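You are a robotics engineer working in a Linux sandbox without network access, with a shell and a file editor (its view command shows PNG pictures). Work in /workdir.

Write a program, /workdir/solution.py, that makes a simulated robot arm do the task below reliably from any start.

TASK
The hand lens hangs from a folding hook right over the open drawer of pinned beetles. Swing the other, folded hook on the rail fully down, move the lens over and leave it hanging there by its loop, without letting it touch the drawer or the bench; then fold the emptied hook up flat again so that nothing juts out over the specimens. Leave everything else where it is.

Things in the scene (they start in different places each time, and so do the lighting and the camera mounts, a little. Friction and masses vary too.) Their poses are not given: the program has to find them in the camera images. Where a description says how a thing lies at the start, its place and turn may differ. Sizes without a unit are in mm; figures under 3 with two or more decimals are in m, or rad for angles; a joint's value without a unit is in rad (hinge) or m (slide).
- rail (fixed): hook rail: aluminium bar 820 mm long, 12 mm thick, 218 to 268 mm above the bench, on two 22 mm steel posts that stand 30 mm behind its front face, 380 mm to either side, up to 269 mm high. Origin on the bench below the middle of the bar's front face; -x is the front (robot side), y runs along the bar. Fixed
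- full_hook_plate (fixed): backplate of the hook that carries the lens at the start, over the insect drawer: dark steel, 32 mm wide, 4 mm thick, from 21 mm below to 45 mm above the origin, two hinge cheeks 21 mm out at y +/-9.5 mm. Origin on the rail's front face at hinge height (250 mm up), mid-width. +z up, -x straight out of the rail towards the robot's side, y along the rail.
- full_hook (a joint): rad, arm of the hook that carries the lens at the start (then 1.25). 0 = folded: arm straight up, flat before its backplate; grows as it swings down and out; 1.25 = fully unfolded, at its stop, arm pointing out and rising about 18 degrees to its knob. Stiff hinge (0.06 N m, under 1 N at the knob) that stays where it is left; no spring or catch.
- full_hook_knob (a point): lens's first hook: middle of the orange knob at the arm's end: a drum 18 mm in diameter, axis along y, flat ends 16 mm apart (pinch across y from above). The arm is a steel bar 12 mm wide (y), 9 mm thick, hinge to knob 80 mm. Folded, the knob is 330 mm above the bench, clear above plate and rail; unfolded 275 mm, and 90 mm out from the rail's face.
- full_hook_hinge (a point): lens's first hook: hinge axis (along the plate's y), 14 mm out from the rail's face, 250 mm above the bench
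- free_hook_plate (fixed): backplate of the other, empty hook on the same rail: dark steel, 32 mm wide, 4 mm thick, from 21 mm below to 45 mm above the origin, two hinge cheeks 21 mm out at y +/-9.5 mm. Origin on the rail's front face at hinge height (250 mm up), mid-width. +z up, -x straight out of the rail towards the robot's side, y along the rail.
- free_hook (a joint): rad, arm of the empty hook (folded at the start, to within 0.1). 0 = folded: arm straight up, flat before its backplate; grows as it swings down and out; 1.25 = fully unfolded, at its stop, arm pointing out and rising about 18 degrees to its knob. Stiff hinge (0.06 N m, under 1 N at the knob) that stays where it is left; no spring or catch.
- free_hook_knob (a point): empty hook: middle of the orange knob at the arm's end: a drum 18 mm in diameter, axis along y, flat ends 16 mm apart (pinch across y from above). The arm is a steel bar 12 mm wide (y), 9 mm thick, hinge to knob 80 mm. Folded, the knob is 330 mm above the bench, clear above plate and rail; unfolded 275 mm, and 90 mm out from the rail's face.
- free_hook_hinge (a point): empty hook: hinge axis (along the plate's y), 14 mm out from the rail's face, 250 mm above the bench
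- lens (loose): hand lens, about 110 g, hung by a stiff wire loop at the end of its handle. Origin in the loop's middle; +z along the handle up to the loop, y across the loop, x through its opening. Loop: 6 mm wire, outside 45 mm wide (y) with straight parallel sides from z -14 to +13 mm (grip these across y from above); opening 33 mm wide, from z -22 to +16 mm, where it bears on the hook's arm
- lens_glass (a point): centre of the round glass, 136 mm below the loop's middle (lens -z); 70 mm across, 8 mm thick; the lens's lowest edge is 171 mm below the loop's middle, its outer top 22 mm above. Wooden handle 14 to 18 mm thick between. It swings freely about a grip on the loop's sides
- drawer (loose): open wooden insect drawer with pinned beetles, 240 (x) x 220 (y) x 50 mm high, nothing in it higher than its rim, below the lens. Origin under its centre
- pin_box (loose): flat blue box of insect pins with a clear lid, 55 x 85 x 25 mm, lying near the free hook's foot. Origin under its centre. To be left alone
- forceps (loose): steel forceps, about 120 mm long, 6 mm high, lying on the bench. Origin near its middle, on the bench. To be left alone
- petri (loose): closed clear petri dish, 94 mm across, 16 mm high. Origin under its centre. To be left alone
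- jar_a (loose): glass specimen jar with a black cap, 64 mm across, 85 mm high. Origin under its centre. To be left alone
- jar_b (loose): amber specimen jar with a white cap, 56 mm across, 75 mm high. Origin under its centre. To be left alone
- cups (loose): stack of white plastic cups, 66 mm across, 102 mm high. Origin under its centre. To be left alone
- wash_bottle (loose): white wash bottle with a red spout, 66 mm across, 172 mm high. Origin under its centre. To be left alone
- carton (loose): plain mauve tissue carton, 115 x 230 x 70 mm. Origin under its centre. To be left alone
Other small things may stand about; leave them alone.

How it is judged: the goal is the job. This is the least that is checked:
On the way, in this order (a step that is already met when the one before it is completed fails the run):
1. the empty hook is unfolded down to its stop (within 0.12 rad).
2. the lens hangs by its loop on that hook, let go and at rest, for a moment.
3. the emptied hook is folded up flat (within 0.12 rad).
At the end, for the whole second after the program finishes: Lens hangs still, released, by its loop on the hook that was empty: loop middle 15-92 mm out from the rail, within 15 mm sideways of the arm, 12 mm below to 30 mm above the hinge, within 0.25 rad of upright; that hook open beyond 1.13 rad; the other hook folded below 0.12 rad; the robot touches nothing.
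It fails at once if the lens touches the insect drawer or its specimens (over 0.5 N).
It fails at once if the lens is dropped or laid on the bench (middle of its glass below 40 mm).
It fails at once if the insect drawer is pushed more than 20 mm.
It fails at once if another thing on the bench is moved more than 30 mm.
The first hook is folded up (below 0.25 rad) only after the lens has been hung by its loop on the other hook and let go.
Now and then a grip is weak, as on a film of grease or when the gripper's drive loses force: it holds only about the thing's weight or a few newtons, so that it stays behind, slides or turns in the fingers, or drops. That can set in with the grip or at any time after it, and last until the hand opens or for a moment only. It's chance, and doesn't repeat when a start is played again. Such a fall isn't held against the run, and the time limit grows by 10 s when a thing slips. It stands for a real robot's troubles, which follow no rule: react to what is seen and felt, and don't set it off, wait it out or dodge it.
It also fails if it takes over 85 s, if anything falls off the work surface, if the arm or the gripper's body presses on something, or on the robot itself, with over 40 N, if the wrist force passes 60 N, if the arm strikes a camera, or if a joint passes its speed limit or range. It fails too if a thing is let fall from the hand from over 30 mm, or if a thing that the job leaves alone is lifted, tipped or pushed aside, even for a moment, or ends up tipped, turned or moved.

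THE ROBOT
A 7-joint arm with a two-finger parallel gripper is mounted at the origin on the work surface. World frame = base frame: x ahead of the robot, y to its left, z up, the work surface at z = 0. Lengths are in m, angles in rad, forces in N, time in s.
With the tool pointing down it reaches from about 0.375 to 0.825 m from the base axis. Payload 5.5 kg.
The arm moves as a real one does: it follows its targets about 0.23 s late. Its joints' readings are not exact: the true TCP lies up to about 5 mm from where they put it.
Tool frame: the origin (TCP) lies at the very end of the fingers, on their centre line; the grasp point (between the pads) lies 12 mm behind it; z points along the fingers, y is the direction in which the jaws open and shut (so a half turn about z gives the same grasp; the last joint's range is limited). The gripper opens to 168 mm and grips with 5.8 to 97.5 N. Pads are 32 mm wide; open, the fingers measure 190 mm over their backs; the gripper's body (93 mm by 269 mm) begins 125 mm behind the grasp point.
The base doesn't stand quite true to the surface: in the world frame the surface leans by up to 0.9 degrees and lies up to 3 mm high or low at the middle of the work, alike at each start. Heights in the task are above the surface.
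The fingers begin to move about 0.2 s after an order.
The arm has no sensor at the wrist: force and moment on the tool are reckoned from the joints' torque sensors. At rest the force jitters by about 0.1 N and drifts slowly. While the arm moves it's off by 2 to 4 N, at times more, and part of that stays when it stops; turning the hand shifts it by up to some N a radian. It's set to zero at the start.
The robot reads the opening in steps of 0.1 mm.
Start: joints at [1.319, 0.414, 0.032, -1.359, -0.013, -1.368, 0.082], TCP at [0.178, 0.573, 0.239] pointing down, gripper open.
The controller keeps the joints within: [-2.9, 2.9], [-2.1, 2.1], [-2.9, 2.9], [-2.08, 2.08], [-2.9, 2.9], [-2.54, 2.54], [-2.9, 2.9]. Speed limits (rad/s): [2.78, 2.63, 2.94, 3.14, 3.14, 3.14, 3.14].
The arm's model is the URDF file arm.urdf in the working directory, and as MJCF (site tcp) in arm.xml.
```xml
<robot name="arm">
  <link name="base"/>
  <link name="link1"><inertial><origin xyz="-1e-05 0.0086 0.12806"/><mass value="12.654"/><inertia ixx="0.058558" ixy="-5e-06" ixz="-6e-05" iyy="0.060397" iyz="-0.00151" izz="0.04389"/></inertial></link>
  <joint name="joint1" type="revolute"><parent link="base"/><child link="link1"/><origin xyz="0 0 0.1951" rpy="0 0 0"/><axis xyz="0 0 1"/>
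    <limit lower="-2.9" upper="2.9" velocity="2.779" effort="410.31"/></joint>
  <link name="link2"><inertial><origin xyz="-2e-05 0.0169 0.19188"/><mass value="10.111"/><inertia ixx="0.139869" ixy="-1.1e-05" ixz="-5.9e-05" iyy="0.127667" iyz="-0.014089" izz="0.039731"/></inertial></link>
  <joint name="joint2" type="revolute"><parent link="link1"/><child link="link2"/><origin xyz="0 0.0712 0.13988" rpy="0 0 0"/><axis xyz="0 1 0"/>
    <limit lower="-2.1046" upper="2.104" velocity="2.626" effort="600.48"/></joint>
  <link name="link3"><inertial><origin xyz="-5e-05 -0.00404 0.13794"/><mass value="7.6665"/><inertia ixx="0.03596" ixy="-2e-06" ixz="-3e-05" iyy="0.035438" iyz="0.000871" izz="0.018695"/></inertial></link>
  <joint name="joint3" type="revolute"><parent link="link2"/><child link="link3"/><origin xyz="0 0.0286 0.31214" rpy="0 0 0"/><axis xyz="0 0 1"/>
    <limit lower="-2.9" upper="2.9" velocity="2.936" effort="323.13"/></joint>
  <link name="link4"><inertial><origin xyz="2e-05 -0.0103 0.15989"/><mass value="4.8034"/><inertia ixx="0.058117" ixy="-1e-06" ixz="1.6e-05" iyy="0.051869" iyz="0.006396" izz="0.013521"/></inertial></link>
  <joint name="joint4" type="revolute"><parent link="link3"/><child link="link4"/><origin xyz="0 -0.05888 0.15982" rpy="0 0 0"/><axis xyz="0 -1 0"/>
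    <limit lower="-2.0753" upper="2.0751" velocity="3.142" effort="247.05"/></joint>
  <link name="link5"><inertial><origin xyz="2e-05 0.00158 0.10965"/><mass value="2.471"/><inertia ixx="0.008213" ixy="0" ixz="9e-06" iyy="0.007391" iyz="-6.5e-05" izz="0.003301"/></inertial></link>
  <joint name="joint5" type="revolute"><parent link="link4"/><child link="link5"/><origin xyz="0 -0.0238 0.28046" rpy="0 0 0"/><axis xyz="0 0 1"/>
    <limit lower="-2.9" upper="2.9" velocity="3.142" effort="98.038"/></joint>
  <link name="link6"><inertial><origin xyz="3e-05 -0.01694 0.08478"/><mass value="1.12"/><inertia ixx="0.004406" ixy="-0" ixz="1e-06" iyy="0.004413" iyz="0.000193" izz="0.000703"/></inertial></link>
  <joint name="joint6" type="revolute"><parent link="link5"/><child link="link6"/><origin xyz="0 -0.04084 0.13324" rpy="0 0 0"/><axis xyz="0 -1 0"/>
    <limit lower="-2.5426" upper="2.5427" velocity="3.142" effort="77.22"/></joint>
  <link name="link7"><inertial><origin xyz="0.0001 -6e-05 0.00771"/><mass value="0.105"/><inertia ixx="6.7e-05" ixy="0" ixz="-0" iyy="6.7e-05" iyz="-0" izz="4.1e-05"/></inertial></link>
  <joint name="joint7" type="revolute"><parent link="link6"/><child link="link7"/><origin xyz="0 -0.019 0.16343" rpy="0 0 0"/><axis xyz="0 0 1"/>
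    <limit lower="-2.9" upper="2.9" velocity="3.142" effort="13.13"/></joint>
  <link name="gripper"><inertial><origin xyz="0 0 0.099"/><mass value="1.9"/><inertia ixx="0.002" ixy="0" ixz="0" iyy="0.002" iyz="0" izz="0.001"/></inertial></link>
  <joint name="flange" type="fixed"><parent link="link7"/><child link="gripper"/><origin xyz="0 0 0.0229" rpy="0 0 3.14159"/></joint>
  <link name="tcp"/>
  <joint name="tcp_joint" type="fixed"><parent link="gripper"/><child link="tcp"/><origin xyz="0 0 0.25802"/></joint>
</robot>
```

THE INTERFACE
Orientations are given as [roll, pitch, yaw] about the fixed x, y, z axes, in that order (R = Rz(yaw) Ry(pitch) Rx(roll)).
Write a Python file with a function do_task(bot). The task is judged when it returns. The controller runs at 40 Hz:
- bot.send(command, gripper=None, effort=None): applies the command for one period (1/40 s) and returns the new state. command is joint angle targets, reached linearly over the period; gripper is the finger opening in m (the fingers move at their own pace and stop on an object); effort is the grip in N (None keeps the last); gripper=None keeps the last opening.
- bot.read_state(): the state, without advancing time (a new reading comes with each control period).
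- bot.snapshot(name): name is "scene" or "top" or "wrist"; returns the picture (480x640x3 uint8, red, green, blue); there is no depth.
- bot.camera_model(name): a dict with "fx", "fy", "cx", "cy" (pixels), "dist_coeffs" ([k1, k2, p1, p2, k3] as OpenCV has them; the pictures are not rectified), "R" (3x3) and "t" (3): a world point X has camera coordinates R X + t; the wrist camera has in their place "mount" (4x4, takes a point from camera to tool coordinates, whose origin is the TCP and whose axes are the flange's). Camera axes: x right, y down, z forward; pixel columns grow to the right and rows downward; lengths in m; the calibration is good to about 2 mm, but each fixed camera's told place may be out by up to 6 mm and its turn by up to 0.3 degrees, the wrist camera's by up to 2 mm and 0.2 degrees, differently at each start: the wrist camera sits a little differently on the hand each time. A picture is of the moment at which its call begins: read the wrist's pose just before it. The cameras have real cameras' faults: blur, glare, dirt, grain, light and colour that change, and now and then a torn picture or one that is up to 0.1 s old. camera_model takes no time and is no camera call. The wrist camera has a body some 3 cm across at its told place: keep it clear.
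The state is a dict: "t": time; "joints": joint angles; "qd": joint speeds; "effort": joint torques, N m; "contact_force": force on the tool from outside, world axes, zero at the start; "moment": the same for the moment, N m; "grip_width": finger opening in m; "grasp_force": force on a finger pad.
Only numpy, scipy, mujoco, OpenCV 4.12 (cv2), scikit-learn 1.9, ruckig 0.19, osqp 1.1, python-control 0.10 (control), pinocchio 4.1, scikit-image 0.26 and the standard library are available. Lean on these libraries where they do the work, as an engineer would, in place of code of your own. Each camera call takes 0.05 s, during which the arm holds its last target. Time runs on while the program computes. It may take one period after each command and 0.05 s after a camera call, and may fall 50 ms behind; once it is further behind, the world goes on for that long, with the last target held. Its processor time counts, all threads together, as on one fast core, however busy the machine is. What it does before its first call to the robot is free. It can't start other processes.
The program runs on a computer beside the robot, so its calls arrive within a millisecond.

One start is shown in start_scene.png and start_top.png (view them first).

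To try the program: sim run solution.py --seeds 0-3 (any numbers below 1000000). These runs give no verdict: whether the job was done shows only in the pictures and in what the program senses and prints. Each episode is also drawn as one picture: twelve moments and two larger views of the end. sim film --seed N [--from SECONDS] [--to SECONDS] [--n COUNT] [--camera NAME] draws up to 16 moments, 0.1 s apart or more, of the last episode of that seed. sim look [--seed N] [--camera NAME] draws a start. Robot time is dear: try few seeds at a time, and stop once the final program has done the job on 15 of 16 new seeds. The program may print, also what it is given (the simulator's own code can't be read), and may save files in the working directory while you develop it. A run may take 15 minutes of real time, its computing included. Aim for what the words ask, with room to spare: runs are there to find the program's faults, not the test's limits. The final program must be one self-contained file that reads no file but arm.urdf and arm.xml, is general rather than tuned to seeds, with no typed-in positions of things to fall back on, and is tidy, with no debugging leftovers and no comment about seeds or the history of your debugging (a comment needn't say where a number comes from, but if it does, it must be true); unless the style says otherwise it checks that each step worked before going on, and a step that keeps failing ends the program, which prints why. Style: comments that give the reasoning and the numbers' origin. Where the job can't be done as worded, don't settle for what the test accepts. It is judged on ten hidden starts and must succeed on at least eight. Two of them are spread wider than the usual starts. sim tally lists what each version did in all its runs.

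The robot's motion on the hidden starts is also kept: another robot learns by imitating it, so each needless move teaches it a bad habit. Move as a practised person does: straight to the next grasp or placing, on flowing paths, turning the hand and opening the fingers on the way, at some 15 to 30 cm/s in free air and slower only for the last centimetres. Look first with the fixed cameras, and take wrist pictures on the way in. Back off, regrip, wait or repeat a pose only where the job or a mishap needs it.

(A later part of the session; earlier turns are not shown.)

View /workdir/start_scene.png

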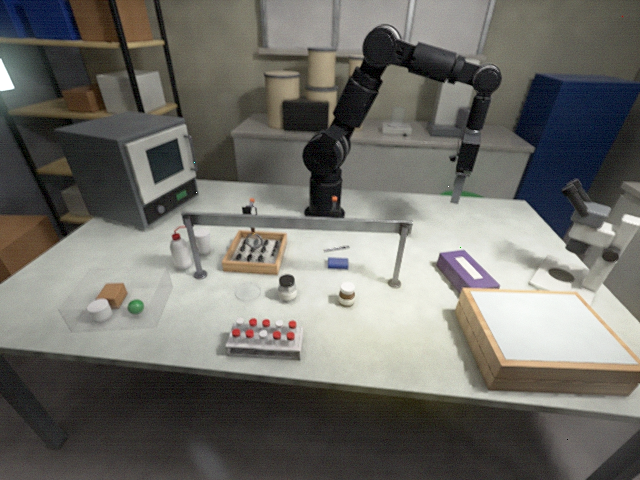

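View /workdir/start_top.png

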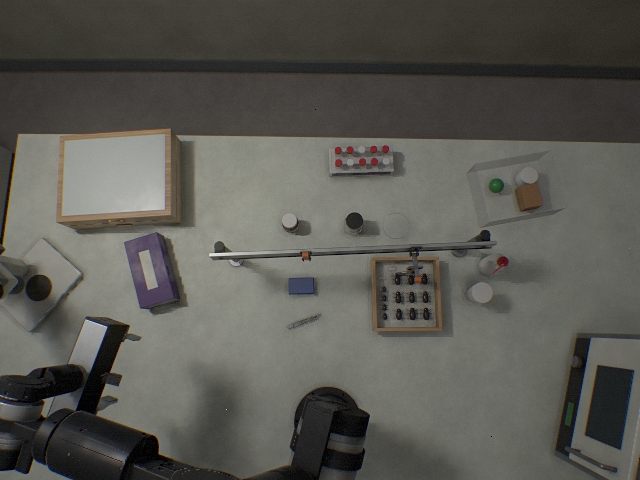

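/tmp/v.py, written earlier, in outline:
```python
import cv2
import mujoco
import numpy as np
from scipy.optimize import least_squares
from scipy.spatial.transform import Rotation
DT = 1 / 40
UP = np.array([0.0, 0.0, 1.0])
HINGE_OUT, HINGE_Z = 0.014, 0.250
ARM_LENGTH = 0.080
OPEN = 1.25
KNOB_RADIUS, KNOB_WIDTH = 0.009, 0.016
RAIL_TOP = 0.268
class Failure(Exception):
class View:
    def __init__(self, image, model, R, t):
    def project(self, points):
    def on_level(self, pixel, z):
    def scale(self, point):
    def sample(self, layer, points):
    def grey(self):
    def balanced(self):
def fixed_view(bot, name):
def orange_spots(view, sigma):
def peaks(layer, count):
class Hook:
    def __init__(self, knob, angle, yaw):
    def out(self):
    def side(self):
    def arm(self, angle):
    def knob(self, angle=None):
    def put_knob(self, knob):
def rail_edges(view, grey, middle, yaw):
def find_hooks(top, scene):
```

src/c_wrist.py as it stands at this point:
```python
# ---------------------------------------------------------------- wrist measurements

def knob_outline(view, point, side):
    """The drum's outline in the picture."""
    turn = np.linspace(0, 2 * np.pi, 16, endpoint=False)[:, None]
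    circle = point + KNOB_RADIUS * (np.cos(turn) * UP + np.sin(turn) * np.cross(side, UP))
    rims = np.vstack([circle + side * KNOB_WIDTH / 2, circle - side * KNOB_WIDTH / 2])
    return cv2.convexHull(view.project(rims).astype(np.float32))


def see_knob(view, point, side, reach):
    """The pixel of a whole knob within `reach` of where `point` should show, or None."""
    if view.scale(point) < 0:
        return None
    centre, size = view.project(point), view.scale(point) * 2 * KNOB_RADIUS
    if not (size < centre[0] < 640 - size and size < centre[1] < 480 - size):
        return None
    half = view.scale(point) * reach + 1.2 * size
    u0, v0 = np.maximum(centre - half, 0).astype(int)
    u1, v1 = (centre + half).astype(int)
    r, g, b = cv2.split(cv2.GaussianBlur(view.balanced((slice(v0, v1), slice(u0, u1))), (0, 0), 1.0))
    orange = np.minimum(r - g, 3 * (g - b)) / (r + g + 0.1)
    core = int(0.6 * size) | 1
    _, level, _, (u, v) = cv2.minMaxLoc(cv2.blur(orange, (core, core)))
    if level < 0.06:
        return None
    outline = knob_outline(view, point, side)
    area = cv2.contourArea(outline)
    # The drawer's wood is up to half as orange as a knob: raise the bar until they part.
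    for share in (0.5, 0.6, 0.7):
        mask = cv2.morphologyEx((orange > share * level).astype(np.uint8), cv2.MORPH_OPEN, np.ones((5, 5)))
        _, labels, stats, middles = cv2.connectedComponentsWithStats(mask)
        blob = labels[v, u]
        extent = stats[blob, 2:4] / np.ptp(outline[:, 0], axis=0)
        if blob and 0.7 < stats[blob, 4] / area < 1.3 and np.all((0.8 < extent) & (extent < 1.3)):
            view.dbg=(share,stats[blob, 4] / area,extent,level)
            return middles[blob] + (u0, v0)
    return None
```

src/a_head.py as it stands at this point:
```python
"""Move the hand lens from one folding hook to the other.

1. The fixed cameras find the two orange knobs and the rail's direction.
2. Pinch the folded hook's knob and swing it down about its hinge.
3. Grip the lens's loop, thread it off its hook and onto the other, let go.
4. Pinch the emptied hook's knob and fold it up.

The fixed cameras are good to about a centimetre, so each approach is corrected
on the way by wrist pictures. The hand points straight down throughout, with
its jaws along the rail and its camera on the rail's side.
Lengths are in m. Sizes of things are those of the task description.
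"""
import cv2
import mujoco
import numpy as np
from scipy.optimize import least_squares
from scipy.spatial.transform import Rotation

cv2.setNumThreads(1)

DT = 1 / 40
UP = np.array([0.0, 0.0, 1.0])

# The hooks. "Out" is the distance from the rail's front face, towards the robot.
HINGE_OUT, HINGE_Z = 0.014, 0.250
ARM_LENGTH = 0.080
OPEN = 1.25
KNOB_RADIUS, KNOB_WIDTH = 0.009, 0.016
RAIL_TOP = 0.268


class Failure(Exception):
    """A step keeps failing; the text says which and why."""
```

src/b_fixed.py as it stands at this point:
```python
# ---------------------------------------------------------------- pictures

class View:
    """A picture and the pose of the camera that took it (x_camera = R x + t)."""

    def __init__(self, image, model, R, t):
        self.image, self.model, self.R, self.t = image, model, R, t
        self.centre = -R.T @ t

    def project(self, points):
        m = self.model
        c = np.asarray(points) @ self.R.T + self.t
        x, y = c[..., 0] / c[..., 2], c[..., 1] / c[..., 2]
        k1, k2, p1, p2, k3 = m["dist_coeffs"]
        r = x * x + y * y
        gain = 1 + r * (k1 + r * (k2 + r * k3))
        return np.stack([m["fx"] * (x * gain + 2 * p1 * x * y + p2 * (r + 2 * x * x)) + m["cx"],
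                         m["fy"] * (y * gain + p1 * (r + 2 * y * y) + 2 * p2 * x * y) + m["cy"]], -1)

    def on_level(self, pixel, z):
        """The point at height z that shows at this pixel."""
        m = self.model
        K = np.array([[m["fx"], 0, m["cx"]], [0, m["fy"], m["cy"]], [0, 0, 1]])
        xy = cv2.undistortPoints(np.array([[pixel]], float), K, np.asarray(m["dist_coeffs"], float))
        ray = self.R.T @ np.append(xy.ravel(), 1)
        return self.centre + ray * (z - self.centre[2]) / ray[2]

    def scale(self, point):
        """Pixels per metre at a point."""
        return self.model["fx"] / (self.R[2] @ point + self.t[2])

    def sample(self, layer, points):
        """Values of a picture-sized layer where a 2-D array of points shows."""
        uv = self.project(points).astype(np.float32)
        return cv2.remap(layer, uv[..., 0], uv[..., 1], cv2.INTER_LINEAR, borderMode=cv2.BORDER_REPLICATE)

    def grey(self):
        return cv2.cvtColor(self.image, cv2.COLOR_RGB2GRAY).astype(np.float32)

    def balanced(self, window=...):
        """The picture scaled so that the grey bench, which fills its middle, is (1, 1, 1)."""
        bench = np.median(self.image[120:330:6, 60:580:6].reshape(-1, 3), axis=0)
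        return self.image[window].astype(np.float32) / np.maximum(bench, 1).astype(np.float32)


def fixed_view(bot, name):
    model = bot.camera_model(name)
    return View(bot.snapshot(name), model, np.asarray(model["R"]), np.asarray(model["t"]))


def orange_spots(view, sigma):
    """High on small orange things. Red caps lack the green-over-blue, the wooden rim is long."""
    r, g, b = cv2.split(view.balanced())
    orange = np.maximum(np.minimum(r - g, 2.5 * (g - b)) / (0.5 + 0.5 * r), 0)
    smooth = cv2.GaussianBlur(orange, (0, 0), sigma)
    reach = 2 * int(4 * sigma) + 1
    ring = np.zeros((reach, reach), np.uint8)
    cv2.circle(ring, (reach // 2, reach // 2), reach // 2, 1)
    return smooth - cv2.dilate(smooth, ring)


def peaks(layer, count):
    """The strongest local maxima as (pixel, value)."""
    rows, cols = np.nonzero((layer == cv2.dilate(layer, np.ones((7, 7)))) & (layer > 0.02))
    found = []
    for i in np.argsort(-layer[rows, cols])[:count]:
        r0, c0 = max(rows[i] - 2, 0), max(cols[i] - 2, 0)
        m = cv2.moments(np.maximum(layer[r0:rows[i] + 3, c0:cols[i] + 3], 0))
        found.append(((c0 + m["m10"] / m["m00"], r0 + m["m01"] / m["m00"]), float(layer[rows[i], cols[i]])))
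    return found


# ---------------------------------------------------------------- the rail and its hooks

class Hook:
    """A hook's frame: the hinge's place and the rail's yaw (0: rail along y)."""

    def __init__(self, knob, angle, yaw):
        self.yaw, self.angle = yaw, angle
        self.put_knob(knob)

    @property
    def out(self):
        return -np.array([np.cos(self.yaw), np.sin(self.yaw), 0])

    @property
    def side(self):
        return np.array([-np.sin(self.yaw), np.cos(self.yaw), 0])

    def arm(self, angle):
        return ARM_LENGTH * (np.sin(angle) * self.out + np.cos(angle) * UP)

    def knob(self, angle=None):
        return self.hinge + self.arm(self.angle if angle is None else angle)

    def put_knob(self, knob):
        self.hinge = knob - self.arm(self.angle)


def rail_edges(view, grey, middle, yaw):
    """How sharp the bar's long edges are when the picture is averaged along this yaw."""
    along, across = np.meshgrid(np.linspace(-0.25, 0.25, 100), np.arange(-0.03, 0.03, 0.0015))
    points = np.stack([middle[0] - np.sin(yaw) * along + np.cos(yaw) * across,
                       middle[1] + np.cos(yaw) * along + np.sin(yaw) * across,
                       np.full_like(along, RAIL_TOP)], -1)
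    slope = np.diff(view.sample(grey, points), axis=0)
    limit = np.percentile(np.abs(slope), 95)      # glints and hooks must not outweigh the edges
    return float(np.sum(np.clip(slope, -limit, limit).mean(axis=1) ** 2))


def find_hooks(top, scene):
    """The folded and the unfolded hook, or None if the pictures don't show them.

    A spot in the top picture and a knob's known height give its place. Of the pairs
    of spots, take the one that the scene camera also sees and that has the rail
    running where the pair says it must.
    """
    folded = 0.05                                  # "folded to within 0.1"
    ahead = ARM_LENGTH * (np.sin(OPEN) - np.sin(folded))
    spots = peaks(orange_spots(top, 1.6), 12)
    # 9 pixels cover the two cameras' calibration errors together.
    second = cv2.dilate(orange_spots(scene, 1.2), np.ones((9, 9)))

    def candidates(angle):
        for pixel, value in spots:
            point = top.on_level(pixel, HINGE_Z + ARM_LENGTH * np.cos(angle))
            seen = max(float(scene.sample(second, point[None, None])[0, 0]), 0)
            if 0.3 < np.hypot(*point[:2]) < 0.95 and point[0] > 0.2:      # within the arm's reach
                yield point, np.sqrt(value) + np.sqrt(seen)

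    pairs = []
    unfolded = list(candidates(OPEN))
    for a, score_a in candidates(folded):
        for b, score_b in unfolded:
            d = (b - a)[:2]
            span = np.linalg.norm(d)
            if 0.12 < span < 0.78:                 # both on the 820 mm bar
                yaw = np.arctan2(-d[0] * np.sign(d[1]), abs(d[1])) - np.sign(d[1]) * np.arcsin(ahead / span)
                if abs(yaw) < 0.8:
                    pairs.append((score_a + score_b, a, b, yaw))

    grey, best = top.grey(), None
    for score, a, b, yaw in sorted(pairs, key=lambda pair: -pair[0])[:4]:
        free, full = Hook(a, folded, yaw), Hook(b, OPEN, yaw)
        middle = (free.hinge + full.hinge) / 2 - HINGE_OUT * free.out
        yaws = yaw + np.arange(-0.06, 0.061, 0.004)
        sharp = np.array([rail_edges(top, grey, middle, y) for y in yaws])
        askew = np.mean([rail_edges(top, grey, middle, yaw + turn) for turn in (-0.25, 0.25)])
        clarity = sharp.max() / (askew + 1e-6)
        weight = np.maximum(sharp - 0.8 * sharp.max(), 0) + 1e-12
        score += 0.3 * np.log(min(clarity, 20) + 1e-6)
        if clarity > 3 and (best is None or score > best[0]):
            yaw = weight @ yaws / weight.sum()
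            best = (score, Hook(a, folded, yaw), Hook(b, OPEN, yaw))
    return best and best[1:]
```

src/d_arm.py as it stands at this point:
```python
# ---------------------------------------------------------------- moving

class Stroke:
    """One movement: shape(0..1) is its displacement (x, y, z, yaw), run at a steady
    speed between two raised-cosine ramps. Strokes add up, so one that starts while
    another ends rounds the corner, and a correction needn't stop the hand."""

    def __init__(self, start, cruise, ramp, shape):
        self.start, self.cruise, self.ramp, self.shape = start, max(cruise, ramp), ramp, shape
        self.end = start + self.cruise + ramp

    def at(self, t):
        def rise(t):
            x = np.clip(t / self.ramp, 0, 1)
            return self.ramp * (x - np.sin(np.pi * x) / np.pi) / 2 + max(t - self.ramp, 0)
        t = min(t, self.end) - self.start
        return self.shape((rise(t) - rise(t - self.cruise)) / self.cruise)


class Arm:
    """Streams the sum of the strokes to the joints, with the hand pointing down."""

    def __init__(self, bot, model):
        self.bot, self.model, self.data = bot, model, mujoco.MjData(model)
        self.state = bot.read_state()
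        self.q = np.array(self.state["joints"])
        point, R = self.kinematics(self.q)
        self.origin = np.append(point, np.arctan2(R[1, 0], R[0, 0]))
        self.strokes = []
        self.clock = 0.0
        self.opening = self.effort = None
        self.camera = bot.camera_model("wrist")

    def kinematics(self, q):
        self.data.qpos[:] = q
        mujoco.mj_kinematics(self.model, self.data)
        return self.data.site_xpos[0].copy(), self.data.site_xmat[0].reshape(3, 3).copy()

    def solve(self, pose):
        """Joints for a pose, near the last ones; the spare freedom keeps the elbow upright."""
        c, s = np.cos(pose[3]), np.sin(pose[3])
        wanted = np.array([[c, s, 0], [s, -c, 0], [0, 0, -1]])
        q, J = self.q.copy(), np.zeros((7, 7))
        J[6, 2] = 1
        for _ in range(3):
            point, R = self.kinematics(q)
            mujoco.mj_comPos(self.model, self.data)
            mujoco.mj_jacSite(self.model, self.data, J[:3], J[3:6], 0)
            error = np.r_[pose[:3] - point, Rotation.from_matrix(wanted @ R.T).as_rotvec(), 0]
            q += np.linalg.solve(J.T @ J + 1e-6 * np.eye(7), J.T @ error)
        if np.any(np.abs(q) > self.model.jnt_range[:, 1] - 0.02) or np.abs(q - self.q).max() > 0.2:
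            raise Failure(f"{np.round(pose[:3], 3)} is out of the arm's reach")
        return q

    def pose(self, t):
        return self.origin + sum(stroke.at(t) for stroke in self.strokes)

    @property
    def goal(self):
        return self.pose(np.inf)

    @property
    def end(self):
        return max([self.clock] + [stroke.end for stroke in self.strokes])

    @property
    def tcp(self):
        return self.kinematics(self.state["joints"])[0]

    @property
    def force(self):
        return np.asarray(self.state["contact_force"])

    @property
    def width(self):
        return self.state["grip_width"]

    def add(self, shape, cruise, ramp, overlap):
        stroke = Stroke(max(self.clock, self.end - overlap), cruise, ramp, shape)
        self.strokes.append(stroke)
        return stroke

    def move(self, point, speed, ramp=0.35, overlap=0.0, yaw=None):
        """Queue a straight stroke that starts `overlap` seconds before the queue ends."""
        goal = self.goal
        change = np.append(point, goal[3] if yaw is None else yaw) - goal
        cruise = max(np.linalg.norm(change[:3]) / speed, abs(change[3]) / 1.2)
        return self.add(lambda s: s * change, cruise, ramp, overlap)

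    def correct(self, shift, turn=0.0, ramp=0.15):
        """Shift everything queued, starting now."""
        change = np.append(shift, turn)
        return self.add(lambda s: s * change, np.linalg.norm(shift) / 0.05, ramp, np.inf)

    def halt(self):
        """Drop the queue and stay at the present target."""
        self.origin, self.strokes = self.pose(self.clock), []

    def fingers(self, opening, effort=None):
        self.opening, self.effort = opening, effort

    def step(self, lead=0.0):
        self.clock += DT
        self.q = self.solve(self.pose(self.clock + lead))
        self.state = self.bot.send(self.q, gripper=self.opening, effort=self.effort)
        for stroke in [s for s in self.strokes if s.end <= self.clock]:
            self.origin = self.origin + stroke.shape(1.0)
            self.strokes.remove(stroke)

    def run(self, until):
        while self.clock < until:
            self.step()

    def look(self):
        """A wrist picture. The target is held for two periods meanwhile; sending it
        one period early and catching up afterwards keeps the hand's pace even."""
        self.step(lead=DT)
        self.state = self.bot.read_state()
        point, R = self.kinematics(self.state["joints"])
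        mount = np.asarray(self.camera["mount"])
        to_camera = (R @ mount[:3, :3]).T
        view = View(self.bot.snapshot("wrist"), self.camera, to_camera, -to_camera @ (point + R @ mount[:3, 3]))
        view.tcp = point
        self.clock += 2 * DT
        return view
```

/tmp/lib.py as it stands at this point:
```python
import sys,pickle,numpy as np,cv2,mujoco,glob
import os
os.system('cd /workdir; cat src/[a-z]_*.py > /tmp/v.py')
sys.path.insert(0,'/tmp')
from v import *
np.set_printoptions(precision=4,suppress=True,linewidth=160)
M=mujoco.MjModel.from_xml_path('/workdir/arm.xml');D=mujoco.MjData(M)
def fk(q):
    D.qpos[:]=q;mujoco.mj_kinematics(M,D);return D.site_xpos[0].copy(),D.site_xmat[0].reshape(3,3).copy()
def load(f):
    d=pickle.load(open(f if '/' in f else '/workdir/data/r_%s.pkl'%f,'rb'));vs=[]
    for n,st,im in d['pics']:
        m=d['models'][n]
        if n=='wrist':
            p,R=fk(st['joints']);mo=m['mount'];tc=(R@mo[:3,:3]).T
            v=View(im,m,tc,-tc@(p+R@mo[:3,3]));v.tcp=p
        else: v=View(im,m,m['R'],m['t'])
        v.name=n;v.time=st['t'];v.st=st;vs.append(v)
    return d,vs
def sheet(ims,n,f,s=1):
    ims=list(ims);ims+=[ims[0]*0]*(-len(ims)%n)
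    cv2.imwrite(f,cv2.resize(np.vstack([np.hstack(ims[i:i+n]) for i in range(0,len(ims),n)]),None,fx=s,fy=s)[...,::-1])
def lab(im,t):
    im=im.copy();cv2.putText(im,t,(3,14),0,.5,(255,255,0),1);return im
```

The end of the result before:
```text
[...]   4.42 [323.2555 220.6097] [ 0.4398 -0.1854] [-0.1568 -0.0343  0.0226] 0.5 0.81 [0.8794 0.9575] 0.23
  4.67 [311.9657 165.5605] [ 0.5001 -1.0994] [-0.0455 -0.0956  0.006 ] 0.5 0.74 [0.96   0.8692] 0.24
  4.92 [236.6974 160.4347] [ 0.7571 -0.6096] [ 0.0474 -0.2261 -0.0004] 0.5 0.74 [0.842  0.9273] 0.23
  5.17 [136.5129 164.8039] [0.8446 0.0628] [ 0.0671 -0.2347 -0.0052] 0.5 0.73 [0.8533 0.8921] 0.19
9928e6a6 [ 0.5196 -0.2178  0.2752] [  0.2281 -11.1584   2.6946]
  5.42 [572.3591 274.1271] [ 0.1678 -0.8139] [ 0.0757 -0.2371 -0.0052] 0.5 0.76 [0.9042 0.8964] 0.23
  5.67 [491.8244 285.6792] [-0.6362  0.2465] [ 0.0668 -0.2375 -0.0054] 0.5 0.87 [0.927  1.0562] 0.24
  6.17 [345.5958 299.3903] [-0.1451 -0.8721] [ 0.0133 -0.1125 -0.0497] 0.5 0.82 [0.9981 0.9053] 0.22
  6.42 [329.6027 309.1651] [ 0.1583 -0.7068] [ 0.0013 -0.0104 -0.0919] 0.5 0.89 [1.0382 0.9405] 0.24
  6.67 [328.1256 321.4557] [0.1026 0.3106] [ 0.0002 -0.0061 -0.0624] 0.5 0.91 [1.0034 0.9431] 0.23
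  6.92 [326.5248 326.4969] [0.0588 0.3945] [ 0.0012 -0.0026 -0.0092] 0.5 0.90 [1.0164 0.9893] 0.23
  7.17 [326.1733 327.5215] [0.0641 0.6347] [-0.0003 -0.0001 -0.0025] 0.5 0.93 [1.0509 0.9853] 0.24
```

```bash
cd /workdir; cat > /tmp/t4.py <<'E'
from lib import *
from scipy.signal import lfilter
ims=[]
for k,kn in (('90259b71',np.array([0.4493,-0.2205,0.2752])+np.array([-8.8,-3.2,3.2])/1e3),('9928e6a6',np.array([ 0.5196,-0.2178,0.2752])+np.array([.2,-11.2,2.7])/1e3)):
    d,vs=load(k); w=[v for v in vs if v.name=='wrist']
    h=find_hooks(vs[0],vs[1])[1];h.put_knob(kn)
    a=h.arm(OPEN)/ARM_LENGTH;n=np.cross(a,h.side);n*=np.sign(n[2])
    y,s=np.meshgrid(np.arange(-.035,.035,.0005),np.arange(-0.01,.095,.0005))
    P=h.hinge+s[...,None]*a+y[...,None]*h.side+0.0075*n
    for v in w[-8:]:
        im=v.sample(v.image,P); ims.append(np.clip(im*(140/im.mean()),0,255).astype(np.uint8))
sheet(ims,8,'/tmp/r.png',1.6)
t=np.array([s[3]['t'] for s in d['steps']]);c=np.array([s[0] for s in d['steps']]);a=np.array([s[3]['joints'] for s in d['steps']])
T=np.arange(t[0],t[-1],.001)
tt=np.c_[t-.0249,t].ravel();cc=np.stack([np.vstack([c[:1],c[:-1]]),c],1).reshape(-1,7)
def res(p,j):
    x=np.interp(T-p[0],tt,cc[:,j]-c[0,j])
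    for tau in p[1:]:
        al=np.exp(-.001/abs(tau));x=lfilter([1-al],[1,-al],x)
    return np.interp(t,T,x)-(a[:,j]-a[0,j])
for j in (0,1,3,5,6):
    r=least_squares(res,[.03,.15,.03],args=(j,),diff_step=.01);print(j,r.x,r.fun.std())
E
python /tmp/t4.py
```

View /tmp/r.png

```text
0 [0.0712 0.119  0.0406] 0.0014217993772716046
1 [0.1164 0.1143 0.0085] 0.0018266324886590257
3 [0.0704 0.1272 0.038 ] 0.0026913043392363177
5 [0.0468 0.133  0.0537] 0.0022101172016523855
6 [0.0504 0.1407 0.0389] 0.00039135273028687446
```

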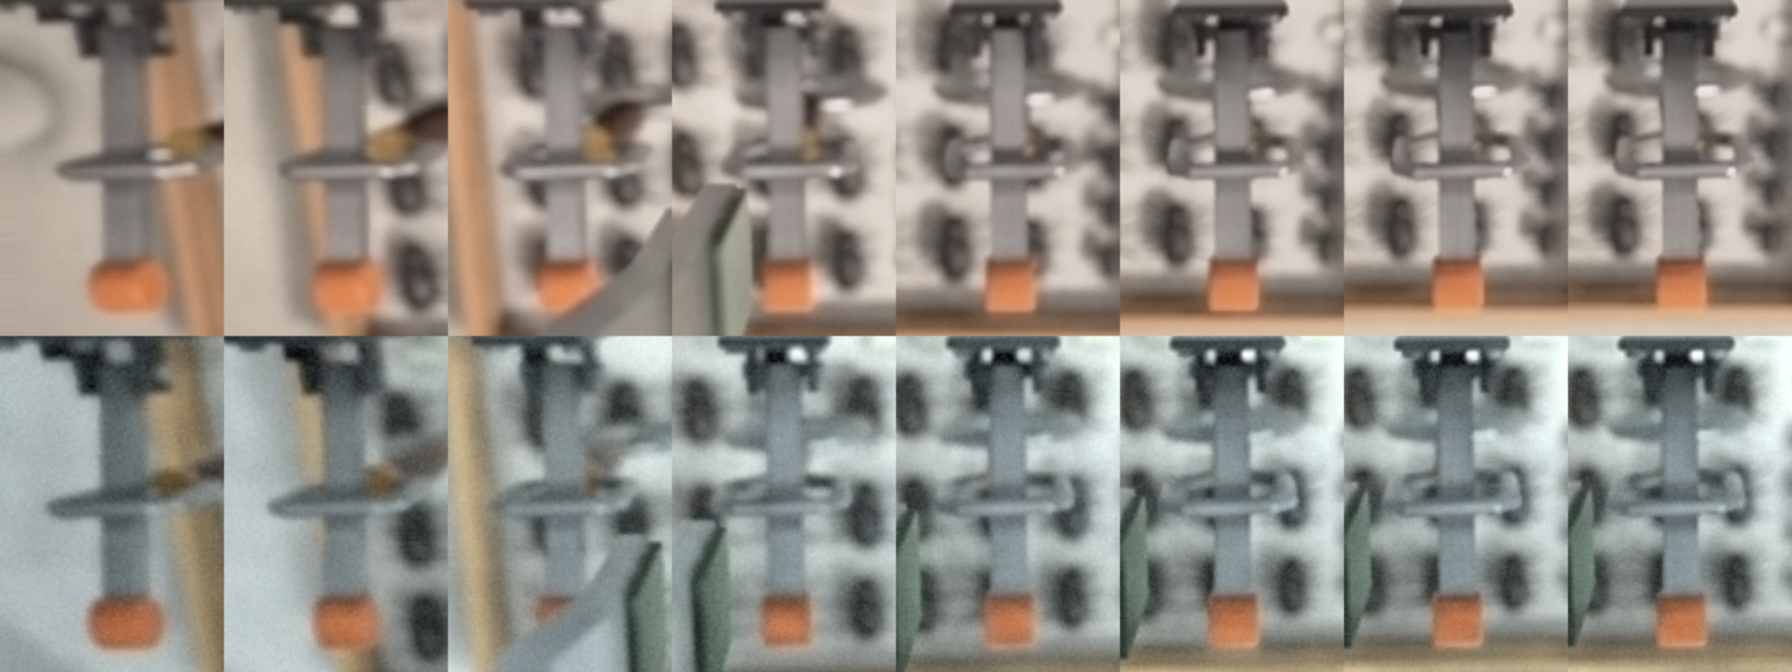

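```bash
cd /workdir; python - <<'E'
p='/workdir/src/c_wrist.py';s=open(p).read()
s=s.replace("            view.dbg=(share,stats[blob, 4] / area,extent,level)\n","").replace("0.7 < stats[blob, 4] / area < 1.3 and np.all((0.8 < extent)","0.62 < stats[blob, 4] / area < 1.3 and np.all((0.75 < extent)")
s+='''class KnobTrack:
    """Triangulates a knob at rest from wrist pictures and keeps its hook's place up to date."""

    def __init__(self, hook, doubt):
        self.hook, self.prior, self.doubt = hook, hook.knob(), doubt
        self.rays, self.agreeing = [], 0

    def add(self, view):
        """Returns the knob's place in this picture alone, or None if it doesn't show."""
        knob = self.hook.knob()
        pixel = see_knob(view, knob, self.hook.side, 0.03)
        if pixel is None:
            return None
        seen = view.on_level(pixel, knob[2])
        ray = (seen - view.centre) / np.linalg.norm(seen - view.centre)
        self.rays.append((seen, np.eye(3) - np.outer(ray, ray), 0.0007 + 0.004 * view.speed))
        # A stale picture misses by centimetres, so start from several and keep the best fit.
        _, point, self.agreeing = min((self.fit(start) for start, _, _ in self.rays[-3:]), key=lambda f: f[0])
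        self.hook.put_knob(point)
        return view.on_level(pixel, point[2])

    def fit(self, point):
        """Reweighted least squares (Cauchy loss) on the rays' distances from the point."""
        seen, across, sigma = (np.array(column) for column in zip(*self.rays))
        prior = np.diag(1 / np.array([self.doubt, self.doubt, 0.004]) ** 2)
        for _ in range(6):
            miss = np.sum(np.einsum("nij,nj->ni", across, seen - point) ** 2, axis=1) / sigma ** 2
            weighted = across / (sigma ** 2 * (1 + miss / 2))[:, None, None]
            point = np.linalg.solve(prior + weighted.sum(axis=0),
                                    prior @ self.prior + np.einsum("nij,nj->i", weighted, seen))
        cost = 2 * np.log1p(miss / 2).sum() + (point - self.prior) @ prior @ (point - self.prior)
        return cost, point, int(np.sum(miss < 9))


class LoopTrack:
    """Finds where along an unfolded arm the loop hangs: its top wire is the one
    stripe across the arm's plain upper face."""

    STEP = 0.0005
    ALONG = np.arange(0.006, 0.0705, STEP)      # from the hinge's cheeks to the knob

    def __init__(self, hook):
        self.hook, self.profiles = hook, []

    def add(self, view, knob):
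        """`knob` is the knob's place in this very picture, which cancels a stale pose."""
        hook = self.hook
        across, along = np.meshgrid(np.linspace(-0.003, 0.003, 9), self.ALONG)
        points = (knob + (along / ARM_LENGTH - 1)[..., None] * hook.arm(OPEN) + across[..., None] * hook.side
                  + WIRE_ABOVE_ARM * UP)
        if view.hidden(points[:, 4]):
            return
        shade = np.log(view.sample(view.grey(), points).mean(axis=1) + 10)
        # The median ignores a 6 mm wire but follows broad shading and the edges of shadows.
        self.profiles.append(np.abs(shade - median_filter(shade, 29, mode="nearest")))

    def found(self):
        """The wire's distance from the hinge, or None."""
        if len(self.profiles) < 2:
            return None
        stripe = gaussian_filter1d(np.mean(self.profiles[-6:], axis=0), 0.002 / self.STEP)
        inner = (self.ALONG > 0.012) & (self.ALONG < 0.066)
        best = np.argmax(stripe * inner)
        self.dbg = stripe[best], np.median(stripe)
        return self.ALONG[best] if stripe[best] > max(0.015, 3 * np.median(stripe)) else None


'''
open(p,'w').write(s)
p='/workdir/src/a_head.py';s=open(p).read()
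s=s.replace("from scipy.optimize import least_squares\n","from scipy.ndimage import gaussian_filter1d, median_filter\n")
s=s.replace("RAIL_TOP = 0.268\n",'''RAIL_TOP = 0.268

# The lens's loop, from its middle: the top wire's centre lies 19 mm up, the opening's 3 mm down.
LOOP_WIDTH = 0.045
WIRE_Z, OPENING_Z = 0.019, -0.003
WIRE_ABOVE_ARM = (0.0045 + 0.003) / np.sin(OPEN)      # half the arm and half the wire, on the slope

PAD_DEPTH = 0.012       # the grasp point behind the fingertips
LAG = 0.23              # of the arm behind its targets; the fingers' is much the same
''')
open(p,'w').write(s)
p='/workdir/src/b_fixed.py';s=open(p).read()
s=s.replace('''            best = (score, Hook(a, folded, yaw), Hook(b, OPEN, yaw))
''','''            full = Hook(b, OPEN, yaw)
            # Both hinges lie on one line, which tells how far the folded knob leans out.
            lean = np.clip((a - full.hinge) @ full.out / ARM_LENGTH, 0, 0.1)
            best = (score, Hook(a, lean, yaw), full)
''')
s=s.replace('''def fixed_view(''','''class WristView(View):
    """A wrist picture, with what the hand was doing when it was taken."""

    def __init__(self, image, model, tcp, R, speed, width):
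        mount = np.asarray(model["mount"])
        to_camera = (R @ mount[:3, :3]).T
        super().__init__(image, model, to_camera, -to_camera @ (tcp + R @ mount[:3, 3]))
        self.tcp, self.tool, self.speed, self.width = tcp, R, speed, width

    def hidden(self, points):
        """Whether a finger or the gripper's body may cover any of these points."""
        eye = (self.centre - self.tcp) @ self.tool
        local = (points - self.tcp) @ self.tool
        for height in (0.0, 0.03, 0.06):           # where the lines of sight pass the fingers
            x, y, _ = (eye + (local - eye) * ((-height - eye[2]) / (local[:, 2:] - eye[2]))).T
            beyond = np.abs(y) - self.width / 2
            if np.any((local[:, 2] > -height) & (np.abs(x) < 0.02) & (beyond > -0.004) & (beyond < 0.015 + height / 2)):
                return True
        return bool(np.any(self.project(points)[:, 1] > 370))      # the body fills the rows below


def fixed_view(''')
open(p,'w').write(s)
p='/workdir/src/d_arm.py';s=open(p).read()
a=s.index("        mount = np.asarray(self.camera");b=s.index("        self.clock += 2 * DT")
s=s[:a]+'''        ahead, _ = self.kinematics(self.state["joints"] + DT * np.asarray(self.state["qd"]))
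        view = WristView(self.bot.snapshot("wrist"), self.camera, point, R,
                         np.linalg.norm(ahead - point) / DT, self.width)
'''+s[b:]
open(p,'w').write(s)
p='/tmp/lib.py';s=open(p).read()
s=s.replace("v=View(im,m,tc,-tc@(p+R@mo[:3,3]));v.tcp=p","v=WristView(im,m,p,R,np.linalg.norm(fk(st['joints']+DT*st['qd'])[0]-p)/DT,st['grip_width'])")
s=s.replace("from v import *","from v import *\nfrom scipy.optimize import least_squares")
open(p,'w').write(s)
E
cat > src/e_task.py <<'E'
class Job:
    def __init__(self, arm, free, full):
        self.arm, self.free, self.full = arm, free, full
    def log(self,*a): print('%.2f'%self.arm.state['t'],*a)

    def steer(self, until, see, target):
        arm = self.arm
        while arm.clock < until:
            see(arm.look())
            shift = target() - arm.goal[:3]
            if np.linalg.norm(shift) > 0.0004:
                arm.correct(shift)
            arm.run(min(arm.clock + 0.07, until))

    def settle(self, tol=0.002):
        arm=self.arm
        arm.run(arm.end)
        while np.linalg.norm(arm.tcp-arm.goal[:3])>tol: arm.step()

    def close(self, effort):
        arm=self.arm
        arm.fingers(0.0, effort)
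        t=arm.clock
        while arm.state['grasp_force']<0.5*effort and arm.clock<t+1.5: arm.step()
        arm.run(arm.clock+0.3)
        self.log('closed',arm.width,arm.state['grasp_force'],arm.force)

    def swing(self, hook, track, to):
        arm=self.arm
        grasp=lambda: hook.knob()-0.010*UP
        d=arm.move(grasp(),0.12,overlap=0.3)
        self.steer(d.end-0.1,track.add,grasp)
        self.log('knob',hook.knob()-track.prior,track.agreeing,hook.angle)
        self.settle(0.006)
        self.close(8)
        a0=hook.angle
        arm.add(lambda s: np.append(hook.arm(a0+s*(to-a0))-hook.arm(a0),0),abs(to-a0)*ARM_LENGTH/0.09,0.35,0)
        self.settle()
        self.log('swung',arm.width,arm.force)
        hook.angle=np.clip(to,0,OPEN)
        arm.fingers(0.05)
        arm.run(arm.clock+0.15)

    def run(self):
        arm,free,full=self.arm,self.free,self.full
        arm.fingers(0.05,10)
        over=free.knob()+0.05*UP
        arm.move(np.append(arm.goal[:2],over[2]),0.25)
        arm.move(over,0.28,overlap=0.85,yaw=free.yaw,ramp=0.5)
        tr=KnobTrack(free,0.012)
        arm.run(arm.end-1.2)
        self.steer(arm.end-0.45,tr.add,lambda: free.knob()+0.05*UP)
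        self.swing(free,tr,OPEN+0.02)
        full.hinge=full.hinge+0
        # lens
        ftr=KnobTrack(free,0.004); ktr=KnobTrack(full,0.012); ltr=LoopTrack(full)
        def see(v):
            ftr.add(v); k=ktr.add(v)
            if k is not None: ltr.add(v,k)
        def hung(h,s): return h.hinge+h.arm(OPEN)*s/ARM_LENGTH+(WIRE_ABOVE_ARM-WIRE_Z-PAD_DEPTH)*UP
        def thread(h,s): return h.hinge+h.arm(OPEN)*s/ARM_LENGTH+(-OPENING_Z-PAD_DEPTH)*UP
        grasp=lambda: hung(full,ltr.found() or 0.04)
        arm.move(arm.goal[:3]+0.055*UP,0.18)
        arm.move(grasp()+0.08*UP,0.27,overlap=0.3)
        arm.run(arm.clock+0.3); arm.fingers(0.075)
        self.steer(arm.end-0.4,see,lambda: grasp()+0.08*UP)
        d=arm.move(grasp(),0.12,overlap=0.25)
        self.steer(d.end-0.1,see,grasp)
        self.log('free',free.knob()-ftr.prior,ftr.agreeing,'full',full.knob()-ktr.prior,ktr.agreeing,'loop',ltr.found(),ltr.dbg,len(ltr.profiles))
        s=ltr.found()
        self.settle(0.006)
        self.close(25)
        arm.look()
        arm.move(thread(full,s),0.06,ramp=0.25)
        arm.move(thread(full,0.125),0.12,overlap=0.2)
        arm.move(thread(free,0.125),0.24,overlap=0.3,ramp=0.6)
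        self.steer(arm.end-0.2,ftr.add,lambda: thread(free,0.125))
        arm.move(thread(free,0.04),0.09,overlap=0.15)
        self.steer(arm.end-0.3,ftr.add,lambda: thread(free,0.04))
        arm.move(hung(free,0.04)-0.002*UP,0.04,overlap=0.2,ramp=0.25)
        arm.run(arm.end); arm.look(); self.settle(0.0005); arm.look()
        self.log('hung',arm.width,arm.force,free.knob()-ftr.prior)
        arm.fingers(0.075); arm.run(arm.clock+0.2)
        arm.move(arm.goal[:3]+0.08*UP,0.18)
        ltr=LoopTrack(free)
        def see(v):
            k=ftr.add(v); ktr.add(v)
            if k is not None: ltr.add(v,k)
        arm.move(full.knob()+0.045*UP,0.27,overlap=0.25)
        self.steer(arm.clock+0.9,see,lambda: full.knob()+0.045*UP)
        self.log('loop',ltr.found(),ltr.dbg,len(ltr.profiles))
        arm.fingers(0.05)
        self.steer(arm.end-0.4,ktr.add,lambda: full.knob()+0.045*UP)
        self.swing(full,ktr,-0.02)
        arm.move(arm.goal[:3]+0.05*UP,0.15)
        ktr=KnobTrack(full,0.004)
        g=arm.goal[:3]
        self.steer(arm.end+0.3,ktr.add,lambda: g)
        self.log('folded',full.knob()-ktr.prior,ktr.agreeing)


def do_task(bot):
    np.set_printoptions(precision=4,suppress=True)
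    arm=Arm(bot,MODEL)
    free,full=find_hooks(fixed_view(bot,'top'),fixed_view(bot,'scene'))
    Job(arm,free,full).run()
MODEL=mujoco.MjModel.from_xml_path('/workdir/arm.xml')
E
cat src/[a-z]_*.py src/logwrap.py > dev.py; sim run dev.py --seeds 0-1
```

```text
seed 0: stopped at 85.00 s: out of time (85.0 s)
  peaks (forces smoothed over 0.04 s; joint_speed as a share of its limit): {'wrist_N': 18.21, 'joint_speed': 0.2}
  printed:
    3.38 knob [-0.0052 -0.0052  0.0026] 7 0.07062253204700732
    4.25 closed 0.015943 7.999693304300308 [ 3.0606 -0.132   4.0325]
seed 1: stopped at 21.55 s: the program stopped with an error, or used up its computing time (21.55 s)
  peaks (forces smoothed over 0.04 s; joint_speed as a share of its limit): {'wrist_N': 13.92, 'joint_speed': 0.21}
  printed:
    Traceback (most recent call last):
      File "/workdir/dev.py", line 580, in do_task
        pickle.dump(dict(steps=r.steps,pics=r.pics,models={n:bot.camera_model(n) for n in('top','scene','wrist')}),open(f,'wb'))
        ~~~~~~~~~~~^^^^^^^^^^^^^^^^^^^^^^^^^^^^^^^^^^^^^^^^^^^^^^^^^^^^^^^^^^^^^^^^^^^^^^^^^^^^^^^^^^^^^^^^^^^^^^^^^^^^^^^^^^^^^
    OSError: [Errno 27] File too large
    3.08 knob [ 0.0038 -0.0116  0.0009] 8 0.0153799679143479
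    3.98 closed 0.015943 7.998728379607201 [-4.5931 -2.5763  4.8506]
    5.58 swung 0.015943 [-3.9343  5.5674  2.2396]
    8.47 free [0.0011 0.0008 0.0031] 8 full [ 0.     -0.011   0.0024] 9 loop 0.036500000000000025 (np.float32(0.19481295), np.float32(0.009624519)) 8
    9.32 closed 0.042372 25.009571312984917 [-3.6008  1.8667  2.8684]
    14.80 hung 0.042372 [-3.9545  1.0468 -1.0813] [0.0016 0.0007 0.0039]
    15.95 loop 0.036500000000000025 (np.float32(0.2368369), np.float32(0.011042852)) 3
    17.70 knob [ 0.0005 -0.011   0.0028] 17 1.25
    18.62 closed 0.01605 7.999300137162209 [-1.5821 -4.5825  2.8437]
    20.35 swung 0.01605 [ -3.8444 -11.9402  -0.3852]
    21.55 folded [-0.004  -0.0007  0.0012] 7
seed 0 drawn, picture: /workdir/pics/film_22_0.png
seed 1 drawn, picture: /workdir/pics/film_22_1.png
2 run
```

View /workdir/pics/film_22_1.png

```bash
cd /workdir; ls -la data/r_*; df -h . | tail -1; sim film --seed 0 --from 3.5 --to 7 --n 12 --camera wrist
```

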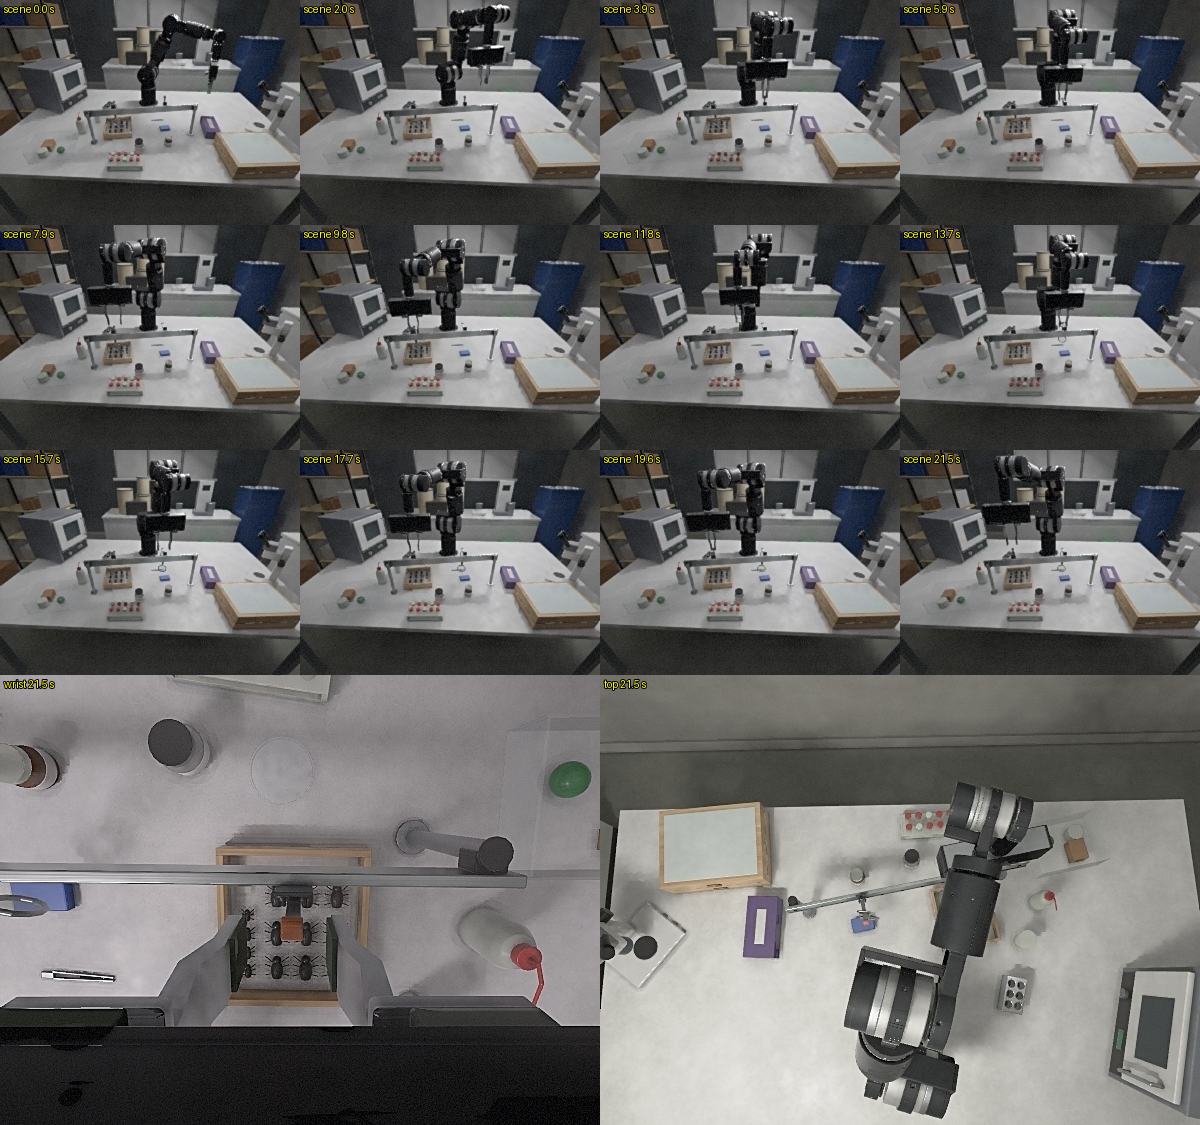

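```text
-rw-r--r-- 1 agent agent 20366246 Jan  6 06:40 data/r_2fd9d594.pkl
-rw-r--r-- 1 agent agent 20368806 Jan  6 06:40 data/r_3395dee0.pkl
-rw-r--r-- 1 agent agent 28704309 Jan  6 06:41 data/r_90259b71.pkl
-rw-r--r-- 1 agent agent 67108864 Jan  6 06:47 data/r_9928e6a6.pkl
/dev/vda        252G  2.5G   79G   3% /
picture: /workdir/pics/part_0_0.png
```

View /workdir/pics/part_0_0.png

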